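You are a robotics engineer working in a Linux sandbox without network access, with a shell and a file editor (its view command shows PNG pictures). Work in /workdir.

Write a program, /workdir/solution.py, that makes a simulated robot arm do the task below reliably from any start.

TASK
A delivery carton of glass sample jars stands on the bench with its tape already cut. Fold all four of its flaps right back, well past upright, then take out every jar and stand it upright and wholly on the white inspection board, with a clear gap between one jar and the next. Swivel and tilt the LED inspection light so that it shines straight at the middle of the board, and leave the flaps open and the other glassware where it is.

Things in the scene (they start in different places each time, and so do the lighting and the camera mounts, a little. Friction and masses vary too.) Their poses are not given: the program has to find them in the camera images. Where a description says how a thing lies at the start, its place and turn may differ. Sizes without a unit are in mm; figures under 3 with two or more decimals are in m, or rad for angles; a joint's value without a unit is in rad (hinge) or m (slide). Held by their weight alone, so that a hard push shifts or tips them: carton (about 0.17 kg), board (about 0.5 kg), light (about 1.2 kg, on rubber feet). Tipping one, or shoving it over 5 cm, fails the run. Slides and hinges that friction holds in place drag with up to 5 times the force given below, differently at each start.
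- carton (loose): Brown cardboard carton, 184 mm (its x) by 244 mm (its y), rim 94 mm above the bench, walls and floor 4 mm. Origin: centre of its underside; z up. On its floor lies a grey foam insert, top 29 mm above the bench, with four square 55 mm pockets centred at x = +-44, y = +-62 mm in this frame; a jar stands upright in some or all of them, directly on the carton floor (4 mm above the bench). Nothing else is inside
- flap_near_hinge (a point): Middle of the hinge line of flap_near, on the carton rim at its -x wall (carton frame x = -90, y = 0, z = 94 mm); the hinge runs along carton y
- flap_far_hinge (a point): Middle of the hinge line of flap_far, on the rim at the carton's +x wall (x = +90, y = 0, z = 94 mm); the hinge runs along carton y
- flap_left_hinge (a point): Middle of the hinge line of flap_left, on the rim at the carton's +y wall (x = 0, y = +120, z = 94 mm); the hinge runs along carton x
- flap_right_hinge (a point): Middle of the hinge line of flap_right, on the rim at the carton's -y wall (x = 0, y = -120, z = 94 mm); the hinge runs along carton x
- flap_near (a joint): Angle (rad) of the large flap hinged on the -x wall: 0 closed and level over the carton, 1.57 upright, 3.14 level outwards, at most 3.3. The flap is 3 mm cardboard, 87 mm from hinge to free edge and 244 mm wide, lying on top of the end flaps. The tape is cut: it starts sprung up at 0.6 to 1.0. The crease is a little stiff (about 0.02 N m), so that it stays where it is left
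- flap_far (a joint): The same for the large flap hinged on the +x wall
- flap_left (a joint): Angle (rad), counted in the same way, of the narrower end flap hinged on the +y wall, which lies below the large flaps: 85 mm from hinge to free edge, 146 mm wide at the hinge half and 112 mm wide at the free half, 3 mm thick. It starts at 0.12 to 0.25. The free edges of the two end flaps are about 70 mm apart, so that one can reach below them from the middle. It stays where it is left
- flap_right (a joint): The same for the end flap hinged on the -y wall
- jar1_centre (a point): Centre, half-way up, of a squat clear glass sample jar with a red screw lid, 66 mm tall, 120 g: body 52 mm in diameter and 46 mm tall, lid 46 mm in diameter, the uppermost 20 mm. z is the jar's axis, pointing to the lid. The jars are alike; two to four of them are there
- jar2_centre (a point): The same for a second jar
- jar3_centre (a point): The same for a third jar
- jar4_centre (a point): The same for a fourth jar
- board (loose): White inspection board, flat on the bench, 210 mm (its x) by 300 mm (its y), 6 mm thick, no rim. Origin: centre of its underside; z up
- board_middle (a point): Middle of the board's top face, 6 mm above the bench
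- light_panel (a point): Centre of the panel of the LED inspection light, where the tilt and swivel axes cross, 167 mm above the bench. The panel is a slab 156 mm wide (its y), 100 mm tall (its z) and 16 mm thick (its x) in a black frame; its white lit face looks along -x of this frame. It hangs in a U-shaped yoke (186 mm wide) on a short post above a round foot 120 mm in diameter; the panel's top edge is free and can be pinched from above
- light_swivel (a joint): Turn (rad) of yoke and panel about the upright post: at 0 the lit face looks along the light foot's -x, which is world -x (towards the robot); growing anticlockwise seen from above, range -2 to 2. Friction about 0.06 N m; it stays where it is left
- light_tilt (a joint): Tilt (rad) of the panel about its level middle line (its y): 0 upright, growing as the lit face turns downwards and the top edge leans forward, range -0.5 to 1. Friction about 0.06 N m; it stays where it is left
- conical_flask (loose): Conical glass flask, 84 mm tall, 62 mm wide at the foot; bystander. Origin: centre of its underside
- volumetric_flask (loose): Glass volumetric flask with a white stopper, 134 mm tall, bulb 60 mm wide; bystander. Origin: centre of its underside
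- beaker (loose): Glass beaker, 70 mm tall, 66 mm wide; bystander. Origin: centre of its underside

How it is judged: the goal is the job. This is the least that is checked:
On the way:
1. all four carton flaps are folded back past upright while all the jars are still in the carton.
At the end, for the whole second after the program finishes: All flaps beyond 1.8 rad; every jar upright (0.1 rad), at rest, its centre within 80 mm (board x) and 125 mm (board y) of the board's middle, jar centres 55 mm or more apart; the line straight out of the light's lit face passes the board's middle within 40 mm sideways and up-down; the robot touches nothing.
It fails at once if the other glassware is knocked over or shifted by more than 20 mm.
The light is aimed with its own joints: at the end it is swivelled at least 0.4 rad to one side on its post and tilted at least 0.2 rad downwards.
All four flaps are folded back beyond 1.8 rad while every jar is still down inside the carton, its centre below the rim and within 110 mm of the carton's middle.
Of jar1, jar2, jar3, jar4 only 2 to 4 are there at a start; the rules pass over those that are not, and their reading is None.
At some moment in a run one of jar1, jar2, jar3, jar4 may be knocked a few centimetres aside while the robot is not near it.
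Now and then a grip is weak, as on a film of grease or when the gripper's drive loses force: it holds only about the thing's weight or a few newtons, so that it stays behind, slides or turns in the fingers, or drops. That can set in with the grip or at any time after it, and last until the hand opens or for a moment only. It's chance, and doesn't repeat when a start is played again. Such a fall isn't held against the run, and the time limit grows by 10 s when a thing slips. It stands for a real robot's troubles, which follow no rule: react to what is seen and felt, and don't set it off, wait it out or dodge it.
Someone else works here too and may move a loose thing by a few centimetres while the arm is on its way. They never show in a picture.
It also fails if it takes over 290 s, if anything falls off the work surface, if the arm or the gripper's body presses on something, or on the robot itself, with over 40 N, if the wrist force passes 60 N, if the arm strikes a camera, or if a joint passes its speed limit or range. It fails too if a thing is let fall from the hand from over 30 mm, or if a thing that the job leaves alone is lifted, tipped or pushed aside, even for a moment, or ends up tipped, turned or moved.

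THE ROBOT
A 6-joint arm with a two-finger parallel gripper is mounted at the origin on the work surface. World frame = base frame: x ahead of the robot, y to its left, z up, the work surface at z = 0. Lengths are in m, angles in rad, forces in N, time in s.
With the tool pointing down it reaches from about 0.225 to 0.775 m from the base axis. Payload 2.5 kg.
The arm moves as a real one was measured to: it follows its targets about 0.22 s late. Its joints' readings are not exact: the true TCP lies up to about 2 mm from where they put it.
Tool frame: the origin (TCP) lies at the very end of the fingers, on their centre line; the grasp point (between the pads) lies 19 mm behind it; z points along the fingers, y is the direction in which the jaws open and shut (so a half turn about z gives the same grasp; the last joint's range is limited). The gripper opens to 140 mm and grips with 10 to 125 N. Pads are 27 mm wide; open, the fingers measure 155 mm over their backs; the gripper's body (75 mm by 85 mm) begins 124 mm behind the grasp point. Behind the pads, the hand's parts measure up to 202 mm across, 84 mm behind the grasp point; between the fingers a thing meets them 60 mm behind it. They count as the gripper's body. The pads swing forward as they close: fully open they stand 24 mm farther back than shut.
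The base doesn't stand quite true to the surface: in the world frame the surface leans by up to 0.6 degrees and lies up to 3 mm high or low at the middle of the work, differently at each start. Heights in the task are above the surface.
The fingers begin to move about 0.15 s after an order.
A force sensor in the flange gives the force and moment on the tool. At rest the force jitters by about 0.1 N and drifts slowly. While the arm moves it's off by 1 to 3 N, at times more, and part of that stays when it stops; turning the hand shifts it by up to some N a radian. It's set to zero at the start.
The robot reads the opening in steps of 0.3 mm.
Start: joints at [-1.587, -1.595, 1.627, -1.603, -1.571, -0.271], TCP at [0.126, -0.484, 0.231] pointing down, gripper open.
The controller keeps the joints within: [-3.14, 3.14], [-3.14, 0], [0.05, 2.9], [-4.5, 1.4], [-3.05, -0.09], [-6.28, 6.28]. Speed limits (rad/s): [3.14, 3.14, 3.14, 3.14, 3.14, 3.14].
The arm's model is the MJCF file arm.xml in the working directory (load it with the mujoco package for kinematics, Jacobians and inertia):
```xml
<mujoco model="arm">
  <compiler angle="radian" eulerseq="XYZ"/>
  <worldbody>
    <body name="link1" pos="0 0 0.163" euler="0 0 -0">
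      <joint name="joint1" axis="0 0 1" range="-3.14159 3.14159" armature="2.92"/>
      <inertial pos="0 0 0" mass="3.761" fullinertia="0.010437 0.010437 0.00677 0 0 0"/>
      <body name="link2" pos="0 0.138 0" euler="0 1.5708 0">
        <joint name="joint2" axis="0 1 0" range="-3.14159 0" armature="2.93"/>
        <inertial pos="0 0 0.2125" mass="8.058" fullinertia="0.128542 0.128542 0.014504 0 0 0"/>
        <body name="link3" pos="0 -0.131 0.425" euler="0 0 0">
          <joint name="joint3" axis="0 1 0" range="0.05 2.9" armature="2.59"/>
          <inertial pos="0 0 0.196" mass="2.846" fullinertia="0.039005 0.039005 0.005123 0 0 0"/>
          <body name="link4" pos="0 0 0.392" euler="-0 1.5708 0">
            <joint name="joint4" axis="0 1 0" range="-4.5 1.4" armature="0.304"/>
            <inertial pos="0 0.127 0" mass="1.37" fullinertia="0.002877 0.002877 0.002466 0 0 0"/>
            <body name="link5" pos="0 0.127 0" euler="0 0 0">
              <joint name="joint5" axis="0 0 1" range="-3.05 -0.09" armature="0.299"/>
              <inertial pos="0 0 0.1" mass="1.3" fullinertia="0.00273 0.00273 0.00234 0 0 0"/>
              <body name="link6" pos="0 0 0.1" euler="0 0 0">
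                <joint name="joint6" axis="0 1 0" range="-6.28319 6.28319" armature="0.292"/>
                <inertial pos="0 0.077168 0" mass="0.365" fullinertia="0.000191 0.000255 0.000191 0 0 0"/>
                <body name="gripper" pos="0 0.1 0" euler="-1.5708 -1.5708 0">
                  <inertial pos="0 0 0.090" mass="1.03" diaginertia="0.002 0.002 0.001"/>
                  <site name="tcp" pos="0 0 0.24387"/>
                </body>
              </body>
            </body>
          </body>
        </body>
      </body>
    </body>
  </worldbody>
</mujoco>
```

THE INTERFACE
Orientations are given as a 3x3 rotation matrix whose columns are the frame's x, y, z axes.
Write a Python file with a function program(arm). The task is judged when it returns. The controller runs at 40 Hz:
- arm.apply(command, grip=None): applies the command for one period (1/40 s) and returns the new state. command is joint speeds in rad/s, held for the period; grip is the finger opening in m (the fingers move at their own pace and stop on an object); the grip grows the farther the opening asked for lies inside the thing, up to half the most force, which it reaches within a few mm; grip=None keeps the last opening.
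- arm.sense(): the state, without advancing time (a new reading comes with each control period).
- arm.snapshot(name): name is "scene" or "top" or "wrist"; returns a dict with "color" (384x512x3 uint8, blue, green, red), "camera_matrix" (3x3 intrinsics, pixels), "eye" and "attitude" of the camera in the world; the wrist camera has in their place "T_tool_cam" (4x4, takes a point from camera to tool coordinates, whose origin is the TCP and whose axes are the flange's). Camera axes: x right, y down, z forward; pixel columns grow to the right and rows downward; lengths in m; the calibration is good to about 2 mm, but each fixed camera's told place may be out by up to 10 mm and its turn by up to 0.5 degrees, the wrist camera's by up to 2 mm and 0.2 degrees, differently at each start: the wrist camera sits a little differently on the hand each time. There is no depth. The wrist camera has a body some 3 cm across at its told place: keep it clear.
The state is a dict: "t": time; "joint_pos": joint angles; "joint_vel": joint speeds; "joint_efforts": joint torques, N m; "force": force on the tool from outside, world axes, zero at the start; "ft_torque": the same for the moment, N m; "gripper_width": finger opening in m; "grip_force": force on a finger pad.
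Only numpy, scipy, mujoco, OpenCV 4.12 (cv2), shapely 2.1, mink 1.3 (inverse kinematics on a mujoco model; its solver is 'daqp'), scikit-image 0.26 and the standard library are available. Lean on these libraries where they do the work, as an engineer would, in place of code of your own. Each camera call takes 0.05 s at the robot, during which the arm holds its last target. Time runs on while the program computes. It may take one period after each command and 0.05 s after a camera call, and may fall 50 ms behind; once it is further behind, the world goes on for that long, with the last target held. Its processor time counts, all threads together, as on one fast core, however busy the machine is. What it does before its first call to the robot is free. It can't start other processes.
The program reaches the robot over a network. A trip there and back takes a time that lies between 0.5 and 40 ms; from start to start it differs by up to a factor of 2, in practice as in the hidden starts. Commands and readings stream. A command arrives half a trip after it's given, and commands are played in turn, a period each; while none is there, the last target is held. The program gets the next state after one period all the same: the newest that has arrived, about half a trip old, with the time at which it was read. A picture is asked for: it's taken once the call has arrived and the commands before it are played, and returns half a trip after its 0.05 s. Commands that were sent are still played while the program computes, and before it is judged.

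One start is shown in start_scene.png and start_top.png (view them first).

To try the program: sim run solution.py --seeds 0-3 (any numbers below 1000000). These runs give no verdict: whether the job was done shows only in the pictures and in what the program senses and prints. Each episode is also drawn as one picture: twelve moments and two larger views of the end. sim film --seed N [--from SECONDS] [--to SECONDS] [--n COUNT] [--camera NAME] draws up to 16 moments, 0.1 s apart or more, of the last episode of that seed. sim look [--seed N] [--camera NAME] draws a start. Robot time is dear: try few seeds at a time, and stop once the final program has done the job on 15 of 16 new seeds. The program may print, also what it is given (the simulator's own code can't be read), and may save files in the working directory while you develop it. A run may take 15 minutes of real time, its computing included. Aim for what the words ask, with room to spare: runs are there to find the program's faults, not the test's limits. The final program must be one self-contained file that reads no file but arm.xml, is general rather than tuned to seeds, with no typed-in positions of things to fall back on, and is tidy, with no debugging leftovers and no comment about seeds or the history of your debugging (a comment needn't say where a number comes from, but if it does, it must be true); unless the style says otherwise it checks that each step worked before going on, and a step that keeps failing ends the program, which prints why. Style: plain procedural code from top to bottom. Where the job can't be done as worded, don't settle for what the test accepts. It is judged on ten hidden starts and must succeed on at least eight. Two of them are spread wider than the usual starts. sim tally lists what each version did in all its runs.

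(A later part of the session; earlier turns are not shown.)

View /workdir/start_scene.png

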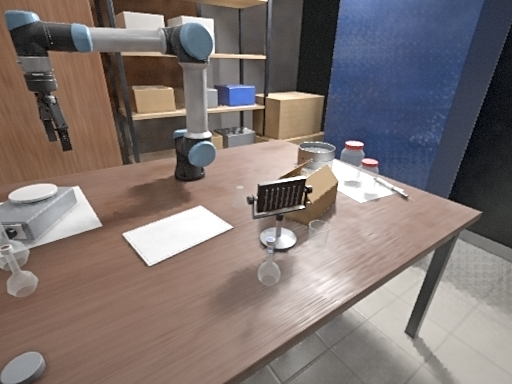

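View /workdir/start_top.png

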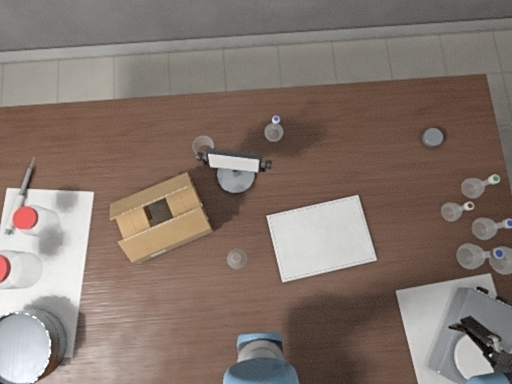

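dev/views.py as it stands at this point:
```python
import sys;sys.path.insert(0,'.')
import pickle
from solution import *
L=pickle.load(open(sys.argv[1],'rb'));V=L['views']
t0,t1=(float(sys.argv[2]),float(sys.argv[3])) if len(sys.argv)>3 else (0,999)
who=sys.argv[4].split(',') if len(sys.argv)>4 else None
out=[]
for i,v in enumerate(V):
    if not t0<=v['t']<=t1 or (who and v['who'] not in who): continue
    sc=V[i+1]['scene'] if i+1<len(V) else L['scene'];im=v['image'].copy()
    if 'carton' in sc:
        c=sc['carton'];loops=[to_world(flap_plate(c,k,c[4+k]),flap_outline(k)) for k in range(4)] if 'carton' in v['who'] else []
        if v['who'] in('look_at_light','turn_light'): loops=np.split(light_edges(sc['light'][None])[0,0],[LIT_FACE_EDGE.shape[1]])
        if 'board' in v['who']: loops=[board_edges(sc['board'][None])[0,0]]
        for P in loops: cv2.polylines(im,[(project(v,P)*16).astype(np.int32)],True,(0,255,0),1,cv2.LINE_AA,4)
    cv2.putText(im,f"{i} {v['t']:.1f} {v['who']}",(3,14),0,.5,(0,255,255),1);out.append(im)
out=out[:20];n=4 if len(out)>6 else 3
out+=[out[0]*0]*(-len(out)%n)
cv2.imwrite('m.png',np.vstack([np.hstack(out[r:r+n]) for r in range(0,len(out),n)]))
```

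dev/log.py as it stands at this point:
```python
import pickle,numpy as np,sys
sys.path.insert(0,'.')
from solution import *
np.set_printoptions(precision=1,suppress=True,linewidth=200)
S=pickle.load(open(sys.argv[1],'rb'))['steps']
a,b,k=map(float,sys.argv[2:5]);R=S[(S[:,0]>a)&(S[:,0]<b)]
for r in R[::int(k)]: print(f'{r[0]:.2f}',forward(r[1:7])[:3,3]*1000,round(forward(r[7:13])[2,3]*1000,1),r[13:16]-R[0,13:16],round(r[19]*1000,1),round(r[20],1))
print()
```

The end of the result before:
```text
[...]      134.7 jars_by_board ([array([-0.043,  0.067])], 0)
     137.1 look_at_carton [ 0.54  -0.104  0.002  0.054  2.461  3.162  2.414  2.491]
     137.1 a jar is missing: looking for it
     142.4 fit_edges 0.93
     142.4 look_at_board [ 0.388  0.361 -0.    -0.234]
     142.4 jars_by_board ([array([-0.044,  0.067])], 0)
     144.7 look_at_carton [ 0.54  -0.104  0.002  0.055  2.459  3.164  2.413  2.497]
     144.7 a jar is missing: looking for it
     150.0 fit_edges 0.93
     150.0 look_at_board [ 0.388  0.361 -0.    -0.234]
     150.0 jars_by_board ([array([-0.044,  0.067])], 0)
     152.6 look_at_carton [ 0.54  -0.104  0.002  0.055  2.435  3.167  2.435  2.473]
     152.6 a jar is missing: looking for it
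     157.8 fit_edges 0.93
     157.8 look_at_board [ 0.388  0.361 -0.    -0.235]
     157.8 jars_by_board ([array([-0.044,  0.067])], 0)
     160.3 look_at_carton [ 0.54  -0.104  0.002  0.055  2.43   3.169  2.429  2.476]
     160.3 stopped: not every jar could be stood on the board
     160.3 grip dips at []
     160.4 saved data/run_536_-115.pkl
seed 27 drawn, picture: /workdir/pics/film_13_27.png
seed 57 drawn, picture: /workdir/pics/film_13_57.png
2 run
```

```bash
cd /workdir; python dev/views.py data/run_552_180.pkl 80 150 measure_stray,pick_jar,stray_lids,look_at_board; cp m.png m0.png; sim film --seed 27 --from 61.5 --to 70 --n 16 --camera top; python dev/log.py data/run_536_-115.pkl 73.8 76 2; python dev/log.py data/run_552_180.pkl 97 100.5 3
```

View /workdir/m0.png

```text
picture: /workdir/pics/part_0_27.png
73.83 [ 498.  -167.4   84.3] 71.3 [0. 0. 0.] 77.9 0.0
73.88 [ 497.9 -167.4   81. ] 68.6 [ 0.2 -0.7  0.4] 77.9 0.0
73.92 [ 497.9 -167.4   77.9] 65.8 [ 0.4 -1.2 -0.2] 77.9 0.0
73.97 [ 497.9 -167.4   74.9] 63.1 [-0.1 -1.1  0.1] 77.9 0.0
74.03 [ 497.9 -167.4   72. ] 60.3 [ 0.5 -1.3  0.3] 77.9 0.0
74.08 [ 497.9 -167.4   69.2] 57.6 [ 1.  -2.4 -0. ] 77.9 0.0
74.12 [ 497.9 -167.4   66.4] 54.8 [ 1.2 -1.9 -0.2] 77.9 0.0
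74.17 [ 497.9 -167.4   63.6] 52.1 [ 0.4 -1.8 -0.3] 77.9 0.0
74.22 [ 497.9 -167.4   60.8] 49.3 [ 1.1 -1.6 -0.6] 77.9 0.0
74.28 [ 497.9 -167.4   58.1] 46.6 [-0.1 -0.5 -0.6] 77.9 0.0
74.33 [ 497.9 -167.4   55.3] 43.8 [ 0.3 -1.4 -0.7] 77.9 0.0
74.38 [ 497.9 -167.4   52.6] 41.1 [ 0.3 -1.9 -0.1] 77.9 0.0
74.42 [ 497.9 -167.4   49.8] 38.4 [ 0.4 -0.9  0.1] 77.9 0.0
74.47 [ 497.9 -167.4   47. ] 36.2 [ 0.5 -0.9 -0.7] 77.9 0.0
74.53 [ 497.9 -167.4   44.3] 35.1 [ 0.2 -0.8  0.6] 77.9 0.0
74.58 [ 497.9 -167.4   41.8] 35.0 [-0.  -1.2 -0.4] 77.9 0.0
74.62 [ 497.9 -167.4   39.7] 35.0 [ 0.6 -1.3 -0. ] 77.9 0.0
74.67 [ 497.8 -167.3   38.1] 35.0 [ 0.4 -1.6 -0.7] 77.9 0.0
74.72 [ 497.8 -167.3   37. ] 35.0 [ 0.5 -1.2 -0.9] 77.9 0.0
74.78 [ 497.8 -167.3   36.3] 35.0 [ 0.6 -1.2 -0.5] 77.9 0.0
74.83 [ 497.8 -167.3   35.8] 35.0 [ 0.5 -1.1 -0.3] 77.9 0.0
74.88 [ 497.8 -167.3   35.5] 35.0 [ 0.6 -1.3 -0.5] 77.9 0.0
74.92 [ 497.8 -167.3   35.3] 35.0 [ 0.5 -1.3 -0.5] 77.9 0.0
74.97 [ 497.8 -167.3   35.2] 35.0 [ 0.5 -0.8 -0.5] 77.9 0.0
75.03 [ 497.8 -167.3   35.1] 35.0 [ 0.3 -0.9 -0.3] 77.9 0.0
75.08 [ 497.8 -167.3   35.1] 35.0 [ 0.4 -1.1 -0.2] 77.9 0.0
75.12 [ 497.8 -167.3   35.1] 35.0 [ 0.5 -1.  -0. ] 73.9 0.0
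75.17 [ 497.8 -167.3   35. ] 35.0 [ 0.3 -1.2 -0.2] 62.0 0.0
75.22 [ 497.9 -167.3   35. ] 35.0 [ 0.5  0.1 -0.4] 53.5 0.0
75.28 [ 497.9 -167.4   35.2] 35.0 [-1.3 -0.6  6.5] 50.4 22.9
75.33 [ 498.1 -167.5   35.6] 35.0 [-2.8  0.4 11.1] 48.2 60.8
75.38 [ 498.1 -167.5   35.6] 35.0 [-2.3 -0.1  9.8] 48.2 61.1
75.42 [ 498.1 -167.5   35.6] 35.0 [-2.4 -0.3  9.8] 48.2 61.1
75.47 [ 498.1 -167.5   35.5] 35.0 [-0.9 -1.2  6.9] 48.0 63.4
75.53 [ 498.  -167.4   35.3] 35.0 [-0.2 -1.1 -1.5] 50.6 20.4
75.58 [ 497.9 -167.4   35.1] 35.0 [ 0.3 -1.4 -0.1] 51.4 6.7
75.62 [ 497.9 -167.4   35.1] 35.0 [ 0.4 -1.3  0.1] 51.7 5.4
75.67 [ 497.8 -167.4   35. ] 35.0 [ 0.7 -1.6  0.1] 51.7 5.2
75.72 [ 497.8 -167.4   35. ] 35.0 [-0.1 -1.6  0.4] 51.7 5.2
75.78 [ 497.8 -167.4   35. ] 35.0 [ 0.3 -1.5  0.4] 51.7 5.2
75.83 [ 497.8 -167.4   35. ] 35.0 [ 0.4 -1.5  0.2] 51.7 5.2
75.88 [ 497.8 -167.4   35. ] 35.0 [ 0.4 -1.6  0.2] 51.7 5.2
75.92 [ 497.8 -167.4   35. ] 35.0 [ 0.  -1.6  0.2] 51.7 5.2
75.97 [ 497.8 -167.4   35. ] 35.0 [ 0.6 -1.7  0.1] 51.7 5.2

97.03 [ 280.4 -245.5   44.2] 33.5 [0. 0. 0.] 77.9 0.0
97.10 [ 280.5 -247.1   40.3] 29.7 [ 0.5 -0.1  0.2] 77.9 0.0
97.17 [ 280.5 -248.6   36.5] 25.9 [-0.1  0.4  0.3] 77.9 0.0
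97.25 [ 280.5 -250.2   32.7] 22.0 [ 0.2 -0.3  0. ] 77.9 0.0
97.33 [ 280.6 -251.7   28.8] 18.4 [0.8 0.1 0.7] 77.9 0.0
97.40 [ 280.6 -253.2   25. ] 16.7 [-0.4  0.1  0.1] 77.9 0.0
97.47 [ 280.6 -254.5   21.7] 16.6 [ 0.6  0.2 -0.1] 77.9 0.0
97.55 [ 280.5 -255.3   19.4] 16.6 [0.2 1.  0. ] 77.9 0.0
97.62 [ 280.5 -255.9   18.1] 16.6 [ 0.5 -0.1  0. ] 77.9 0.0
97.70 [ 280.5 -256.1   17.3] 16.6 [0.6 0.2 0.1] 77.9 0.0
97.78 [ 280.5 -256.3   17. ] 16.6 [ 0.2 -0.2  0.1] 77.9 0.0
97.85 [ 280.5 -256.4   16.8] 16.6 [ 0.5  0.1 -0.1] 77.9 0.0
97.92 [ 280.5 -256.4   16.7] 16.6 [0.6 0.  0. ] 77.9 0.0
98.00 [ 280.5 -256.5   16.7] 16.6 [0.6 0.1 0.1] 77.9 0.0
98.08 [ 280.5 -256.5   16.6] 16.6 [ 0.6  0.3 -0.1] 68.1 0.0
98.15 [ 280.5 -256.5   16.7] 16.6 [1.1 0.3 0.3] 53.5 0.0
98.22 [ 280.6 -256.8   16.9] 16.6 [1.  1.1 5.8] 49.3 43.7
98.30 [ 280.7 -256.9   17.1] 16.6 [0.3 1.1 6.2] 48.2 61.5
98.38 [ 280.7 -256.9   17.1] 16.6 [ 1.  -0.3  4.6] 48.2 61.7
98.45 [ 280.6 -256.7   16.9] 16.6 [0.9 0.2 0.4] 50.4 25.3
98.53 [ 280.5 -256.6   16.7] 16.6 [ 0.8 -0.1  1. ] 50.9 15.9
98.60 [ 280.5 -256.6   16.7] 16.6 [ 0.7 -0.2  1.2] 50.9 15.6
98.67 [ 280.5 -256.6   16.7] 16.6 [ 0.9 -0.4  1. ] 50.9 15.5
98.75 [ 280.5 -256.6   16.7] 16.6 [ 0.9 -0.5  1.2] 50.9 15.5
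98.83 [ 280.5 -256.6   16.7] 16.6 [ 0.8 -0.3  1.2] 50.9 15.5
98.90 [ 280.5 -256.6   16.7] 16.6 [ 0.9 -0.3  0.9] 50.9 15.5
98.97 [ 280.5 -256.6   16.7] 16.1 [ 0.5 -0.2  1.5] 50.9 15.5
99.05 [ 280.6 -256.6   16.6] 14.8 [0.4 0.  2.1] 50.9 15.5
99.12 [ 280.6 -256.6   16.2] 13.4 [ 0.6 -0.3  1.9] 50.9 15.5
99.20 [ 280.6 -256.7   15.4] 12.1 [0.1 0.2 1.6] 50.9 15.5
99.28 [ 280.6 -256.7   14.3] 10.7 [0.4 0.1 1.8] 51.1 15.5
99.35 [ 280.6 -256.7   13.1] 9.4 [-0.2  0.5  2.5] 51.1 15.5
99.42 [ 280.6 -256.7   11.9] 8.0 [-0.4  0.3  1.8] 51.1 15.5
99.50 [ 280.6 -256.7   10.5] 6.7 [-0.1 -0.5  2.2] 51.1 15.5
99.58 [ 280.6 -256.7    9.2] 5.4 [ 0.3 -0.3  2.2] 51.1 15.5
99.65 [ 280.9 -257.4    8.6] 8.4 [-1.7  1.3 16.9] 49.0 64.1
99.72 [ 281.2 -258.     8.6] 8.4 [-1.8  3.7 23. ] 49.0 64.8
99.80 [ 281.2 -257.9    8.7] 8.4 [ 0.7 -1.6 10.4] 49.0 63.5
99.88 [ 281.1 -257.7    8.8] 8.4 [ 0.6 -0.9  7.1] 49.0 63.3
99.95 [ 281.  -257.4    8.8] 8.4 [ 0.6 -0.4  6.1] 49.0 63.1
100.03 [ 280.9 -257.3    8.8] 8.4 [ 0.2 -0.3  4.6] 49.0 63.1
100.10 [ 280.9 -257.3    8.9] 8.4 [ 0.1 -0.3  4.6] 49.0 63.1
100.17 [ 280.9 -257.3    8.9] 8.4 [ 0.2 -0.3  4.4] 49.0 63.0
100.25 [ 280.9 -257.2    8.9] 8.4 [ 0.2 -0.4  4.2] 49.0 63.0
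100.33 [ 280.9 -257.2    8.9] 8.4 [ 0.6 -0.1  4.1] 49.0 63.0
100.40 [ 280.9 -257.2    8.9] 8.4 [ 0.5 -0.3  4. ] 49.0 63.0
100.47 [ 280.7 -256.8    8.5] 8.4 [-0.7  0.7 -0.6] 52.5 0.0
```

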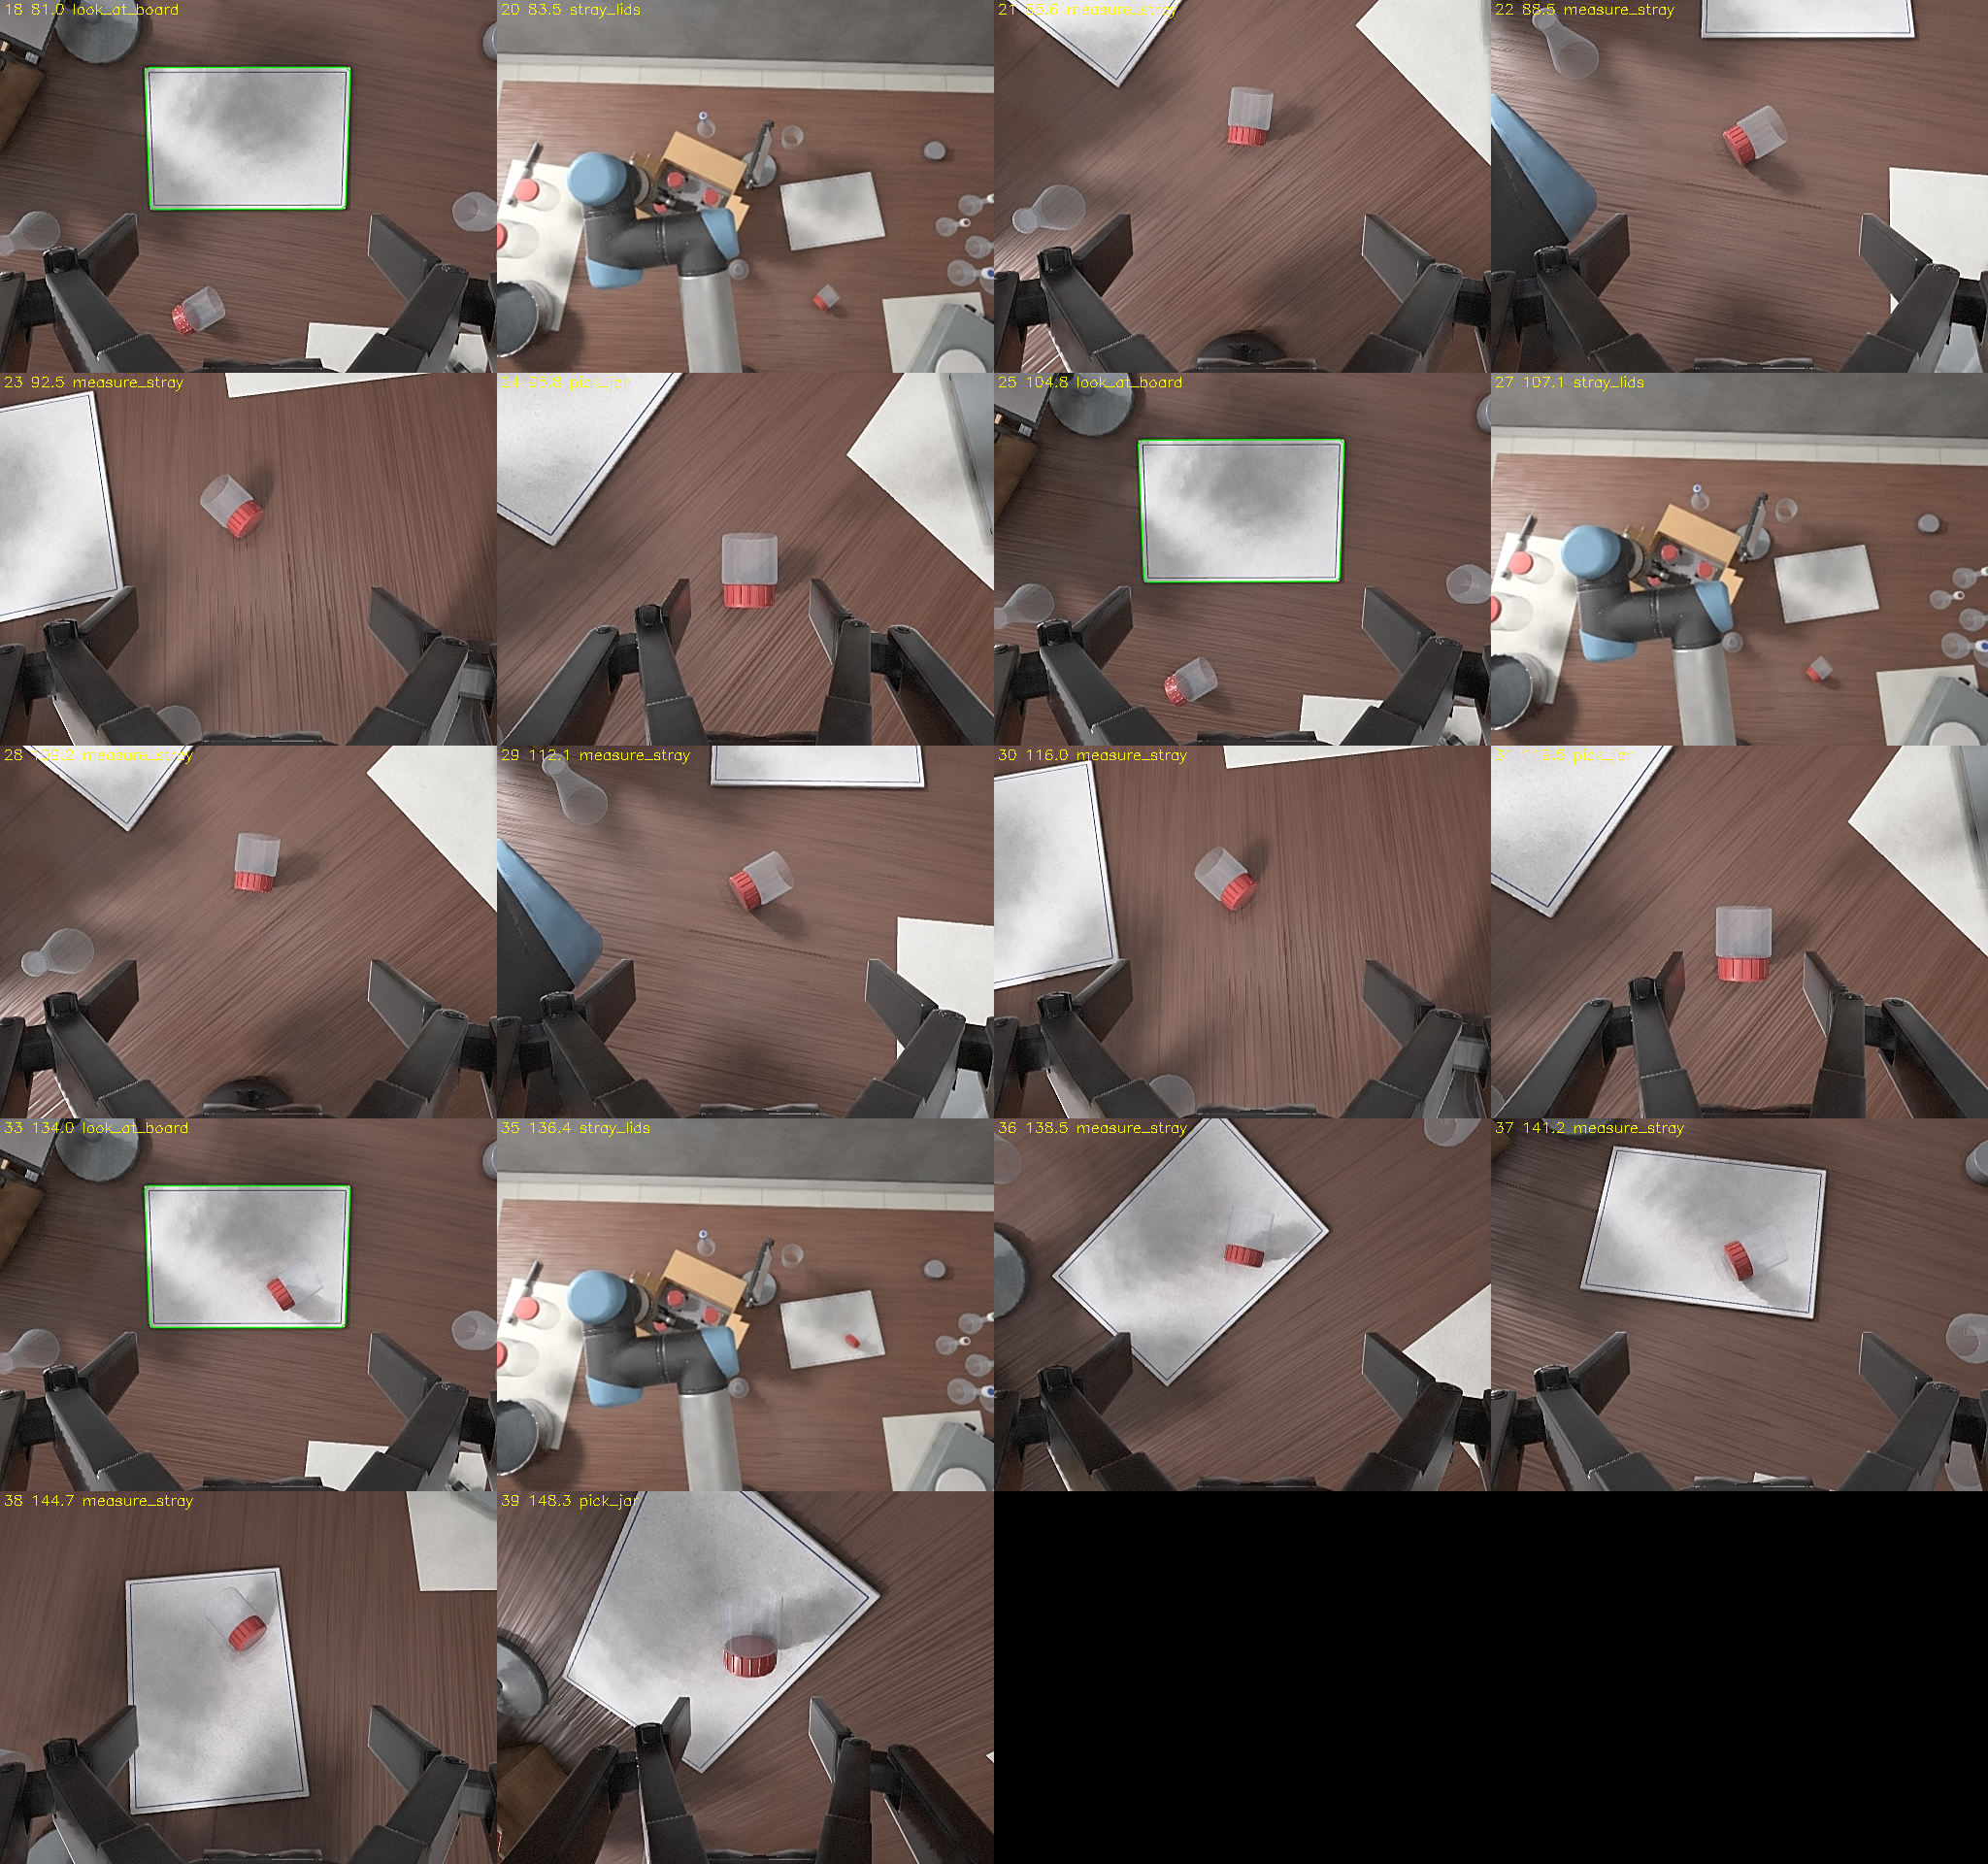

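View /workdir/pics/part_0_27.png

```bash
cd /workdir; cp data/run_552_180.pkl data/stray57.pkl; python dev/views.py data/run_536_-115.pkl 64 113 stray_lids,look_at_board; python dev/log.py data/run_536_-115.pkl 76 76.8 2;python dev/log.py data/run_536_-115.pkl 99 100.6 3
```

View /workdir/m.png

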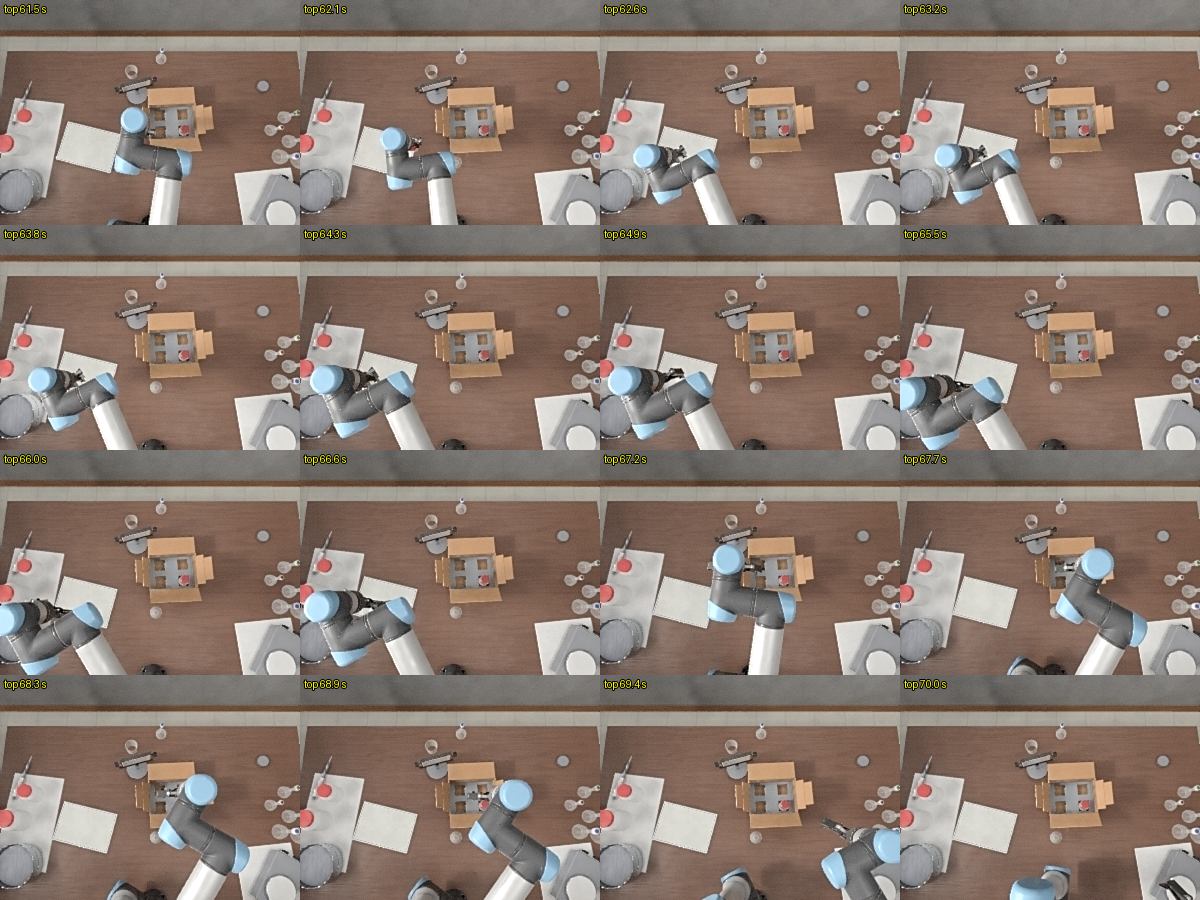

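```text
76.03 [ 497.8 -167.4   35. ] 34.7 [0. 0. 0.] 51.7 5.2
76.08 [ 497.8 -167.4   35. ] 34.1 [ 0.4 -0.4  0.3] 51.7 5.2
76.12 [ 497.9 -167.4   34.9] 33.2 [ 0.1 -0.5  0.2] 51.7 5.2
76.17 [ 497.9 -167.4   34.7] 32.3 [-0.6 -0.4  0.2] 51.7 5.2
76.22 [ 497.9 -167.4   34.3] 31.4 [-0.8 -0.1  0.1] 51.7 5.2
76.28 [ 497.9 -167.4   33.7] 30.5 [-0.2 -0.3  0. ] 51.7 5.2
76.33 [ 497.9 -167.4   33. ] 29.6 [-0.3  0.2  0.2] 51.7 5.2
76.38 [ 497.9 -167.4   32.2] 28.7 [-0.4  0.6  0.1] 51.7 5.2
76.42 [ 498.1 -167.6   31.7] 27.8 [-1.  -0.9 18.9] 48.5 61.6
76.47 [ 498.4 -167.8   31.8] 31.7 [-13.    6.3  38.1] 48.5 63.6
76.53 [ 498.5 -167.8   31.9] 31.7 [-12.    5.4  31.6] 48.5 63.4
76.58 [ 498.4 -167.7   32. ] 31.7 [-8.6  4.1 22.6] 48.5 62.6
76.62 [ 498.4 -167.7   32. ] 31.7 [-6.7  3.4 16.8] 48.5 62.1
76.67 [ 498.3 -167.7   32. ] 31.7 [-5.5  2.4 13.2] 48.5 61.8
76.72 [ 498.3 -167.7   32.1] 31.7 [-4.2  1.8 11. ] 48.5 61.5
76.78 [ 498.3 -167.7   32.1] 31.7 [-3.4  1.2  8.9] 48.5 61.4

99.03 [362.2 436.6  50.4] 46.9 [0. 0. 0.] 48.0 62.1
99.10 [362.2 436.6  49.1] 45.5 [ 0.3  0.5 -0.4] 48.0 62.1
99.17 [362.2 436.6  47.8] 44.2 [-0.3  0.8 -0.8] 48.0 62.1
99.25 [362.2 436.6  46.4] 42.8 [-0.2  0.3 -0.3] 48.0 62.1
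99.33 [362.2 436.6  45.1] 41.5 [0.2 0.7 0. ] 48.0 62.1
99.40 [362.2 436.6  43.7] 40.1 [0.6 0.4 0.7] 48.0 62.1
99.47 [362.2 436.5  42.4] 38.8 [-0.  -0.1  0.6] 48.0 62.1
99.55 [362.2 436.5  41. ] 37.4 [-1.4 -1.4  6.5] 48.0 62.7
99.62 [362.8 437.   40.8] 41.0 [-2.5 -0.7 16.8] 48.0 63.5
99.70 [362.8 436.9  40.9] 41.0 [-0.6  0.3  8.8] 48.0 62.8
99.78 [362.7 436.8  41. ] 41.0 [0.1 0.9 5.2] 48.0 62.5
99.85 [362.5 436.7  41. ] 41.0 [0.2 1.1 3.9] 48.0 62.3
99.92 [362.4 436.7  41.1] 41.0 [0.3 1.4 3.1] 48.0 62.3
100.00 [362.3 436.6  41.1] 41.0 [0.2 1.3 2.5] 48.0 62.2
100.08 [362.3 436.6  41.1] 41.0 [0.2 1.3 2.2] 48.0 62.2
100.15 [362.2 436.5  41. ] 41.0 [-0.4  0.5  1.4] 52.2 0.0
100.22 [362.2 436.5  41. ] 41.0 [0.1 1.1 1.8] 59.4 0.0
100.30 [362.2 436.5  41. ] 41.0 [-0.3  0.8  1.7] 75.8 0.0
100.38 [362.2 436.5  41. ] 41.0 [-0.1  0.8  1.6] 77.9 0.0
100.45 [362.2 436.5  41. ] 41.0 [-0.1  0.8  1.5] 77.9 0.0
100.53 [362.2 436.5  41.1] 43.9 [-0.1  1.1  1.6] 77.9 0.0
```

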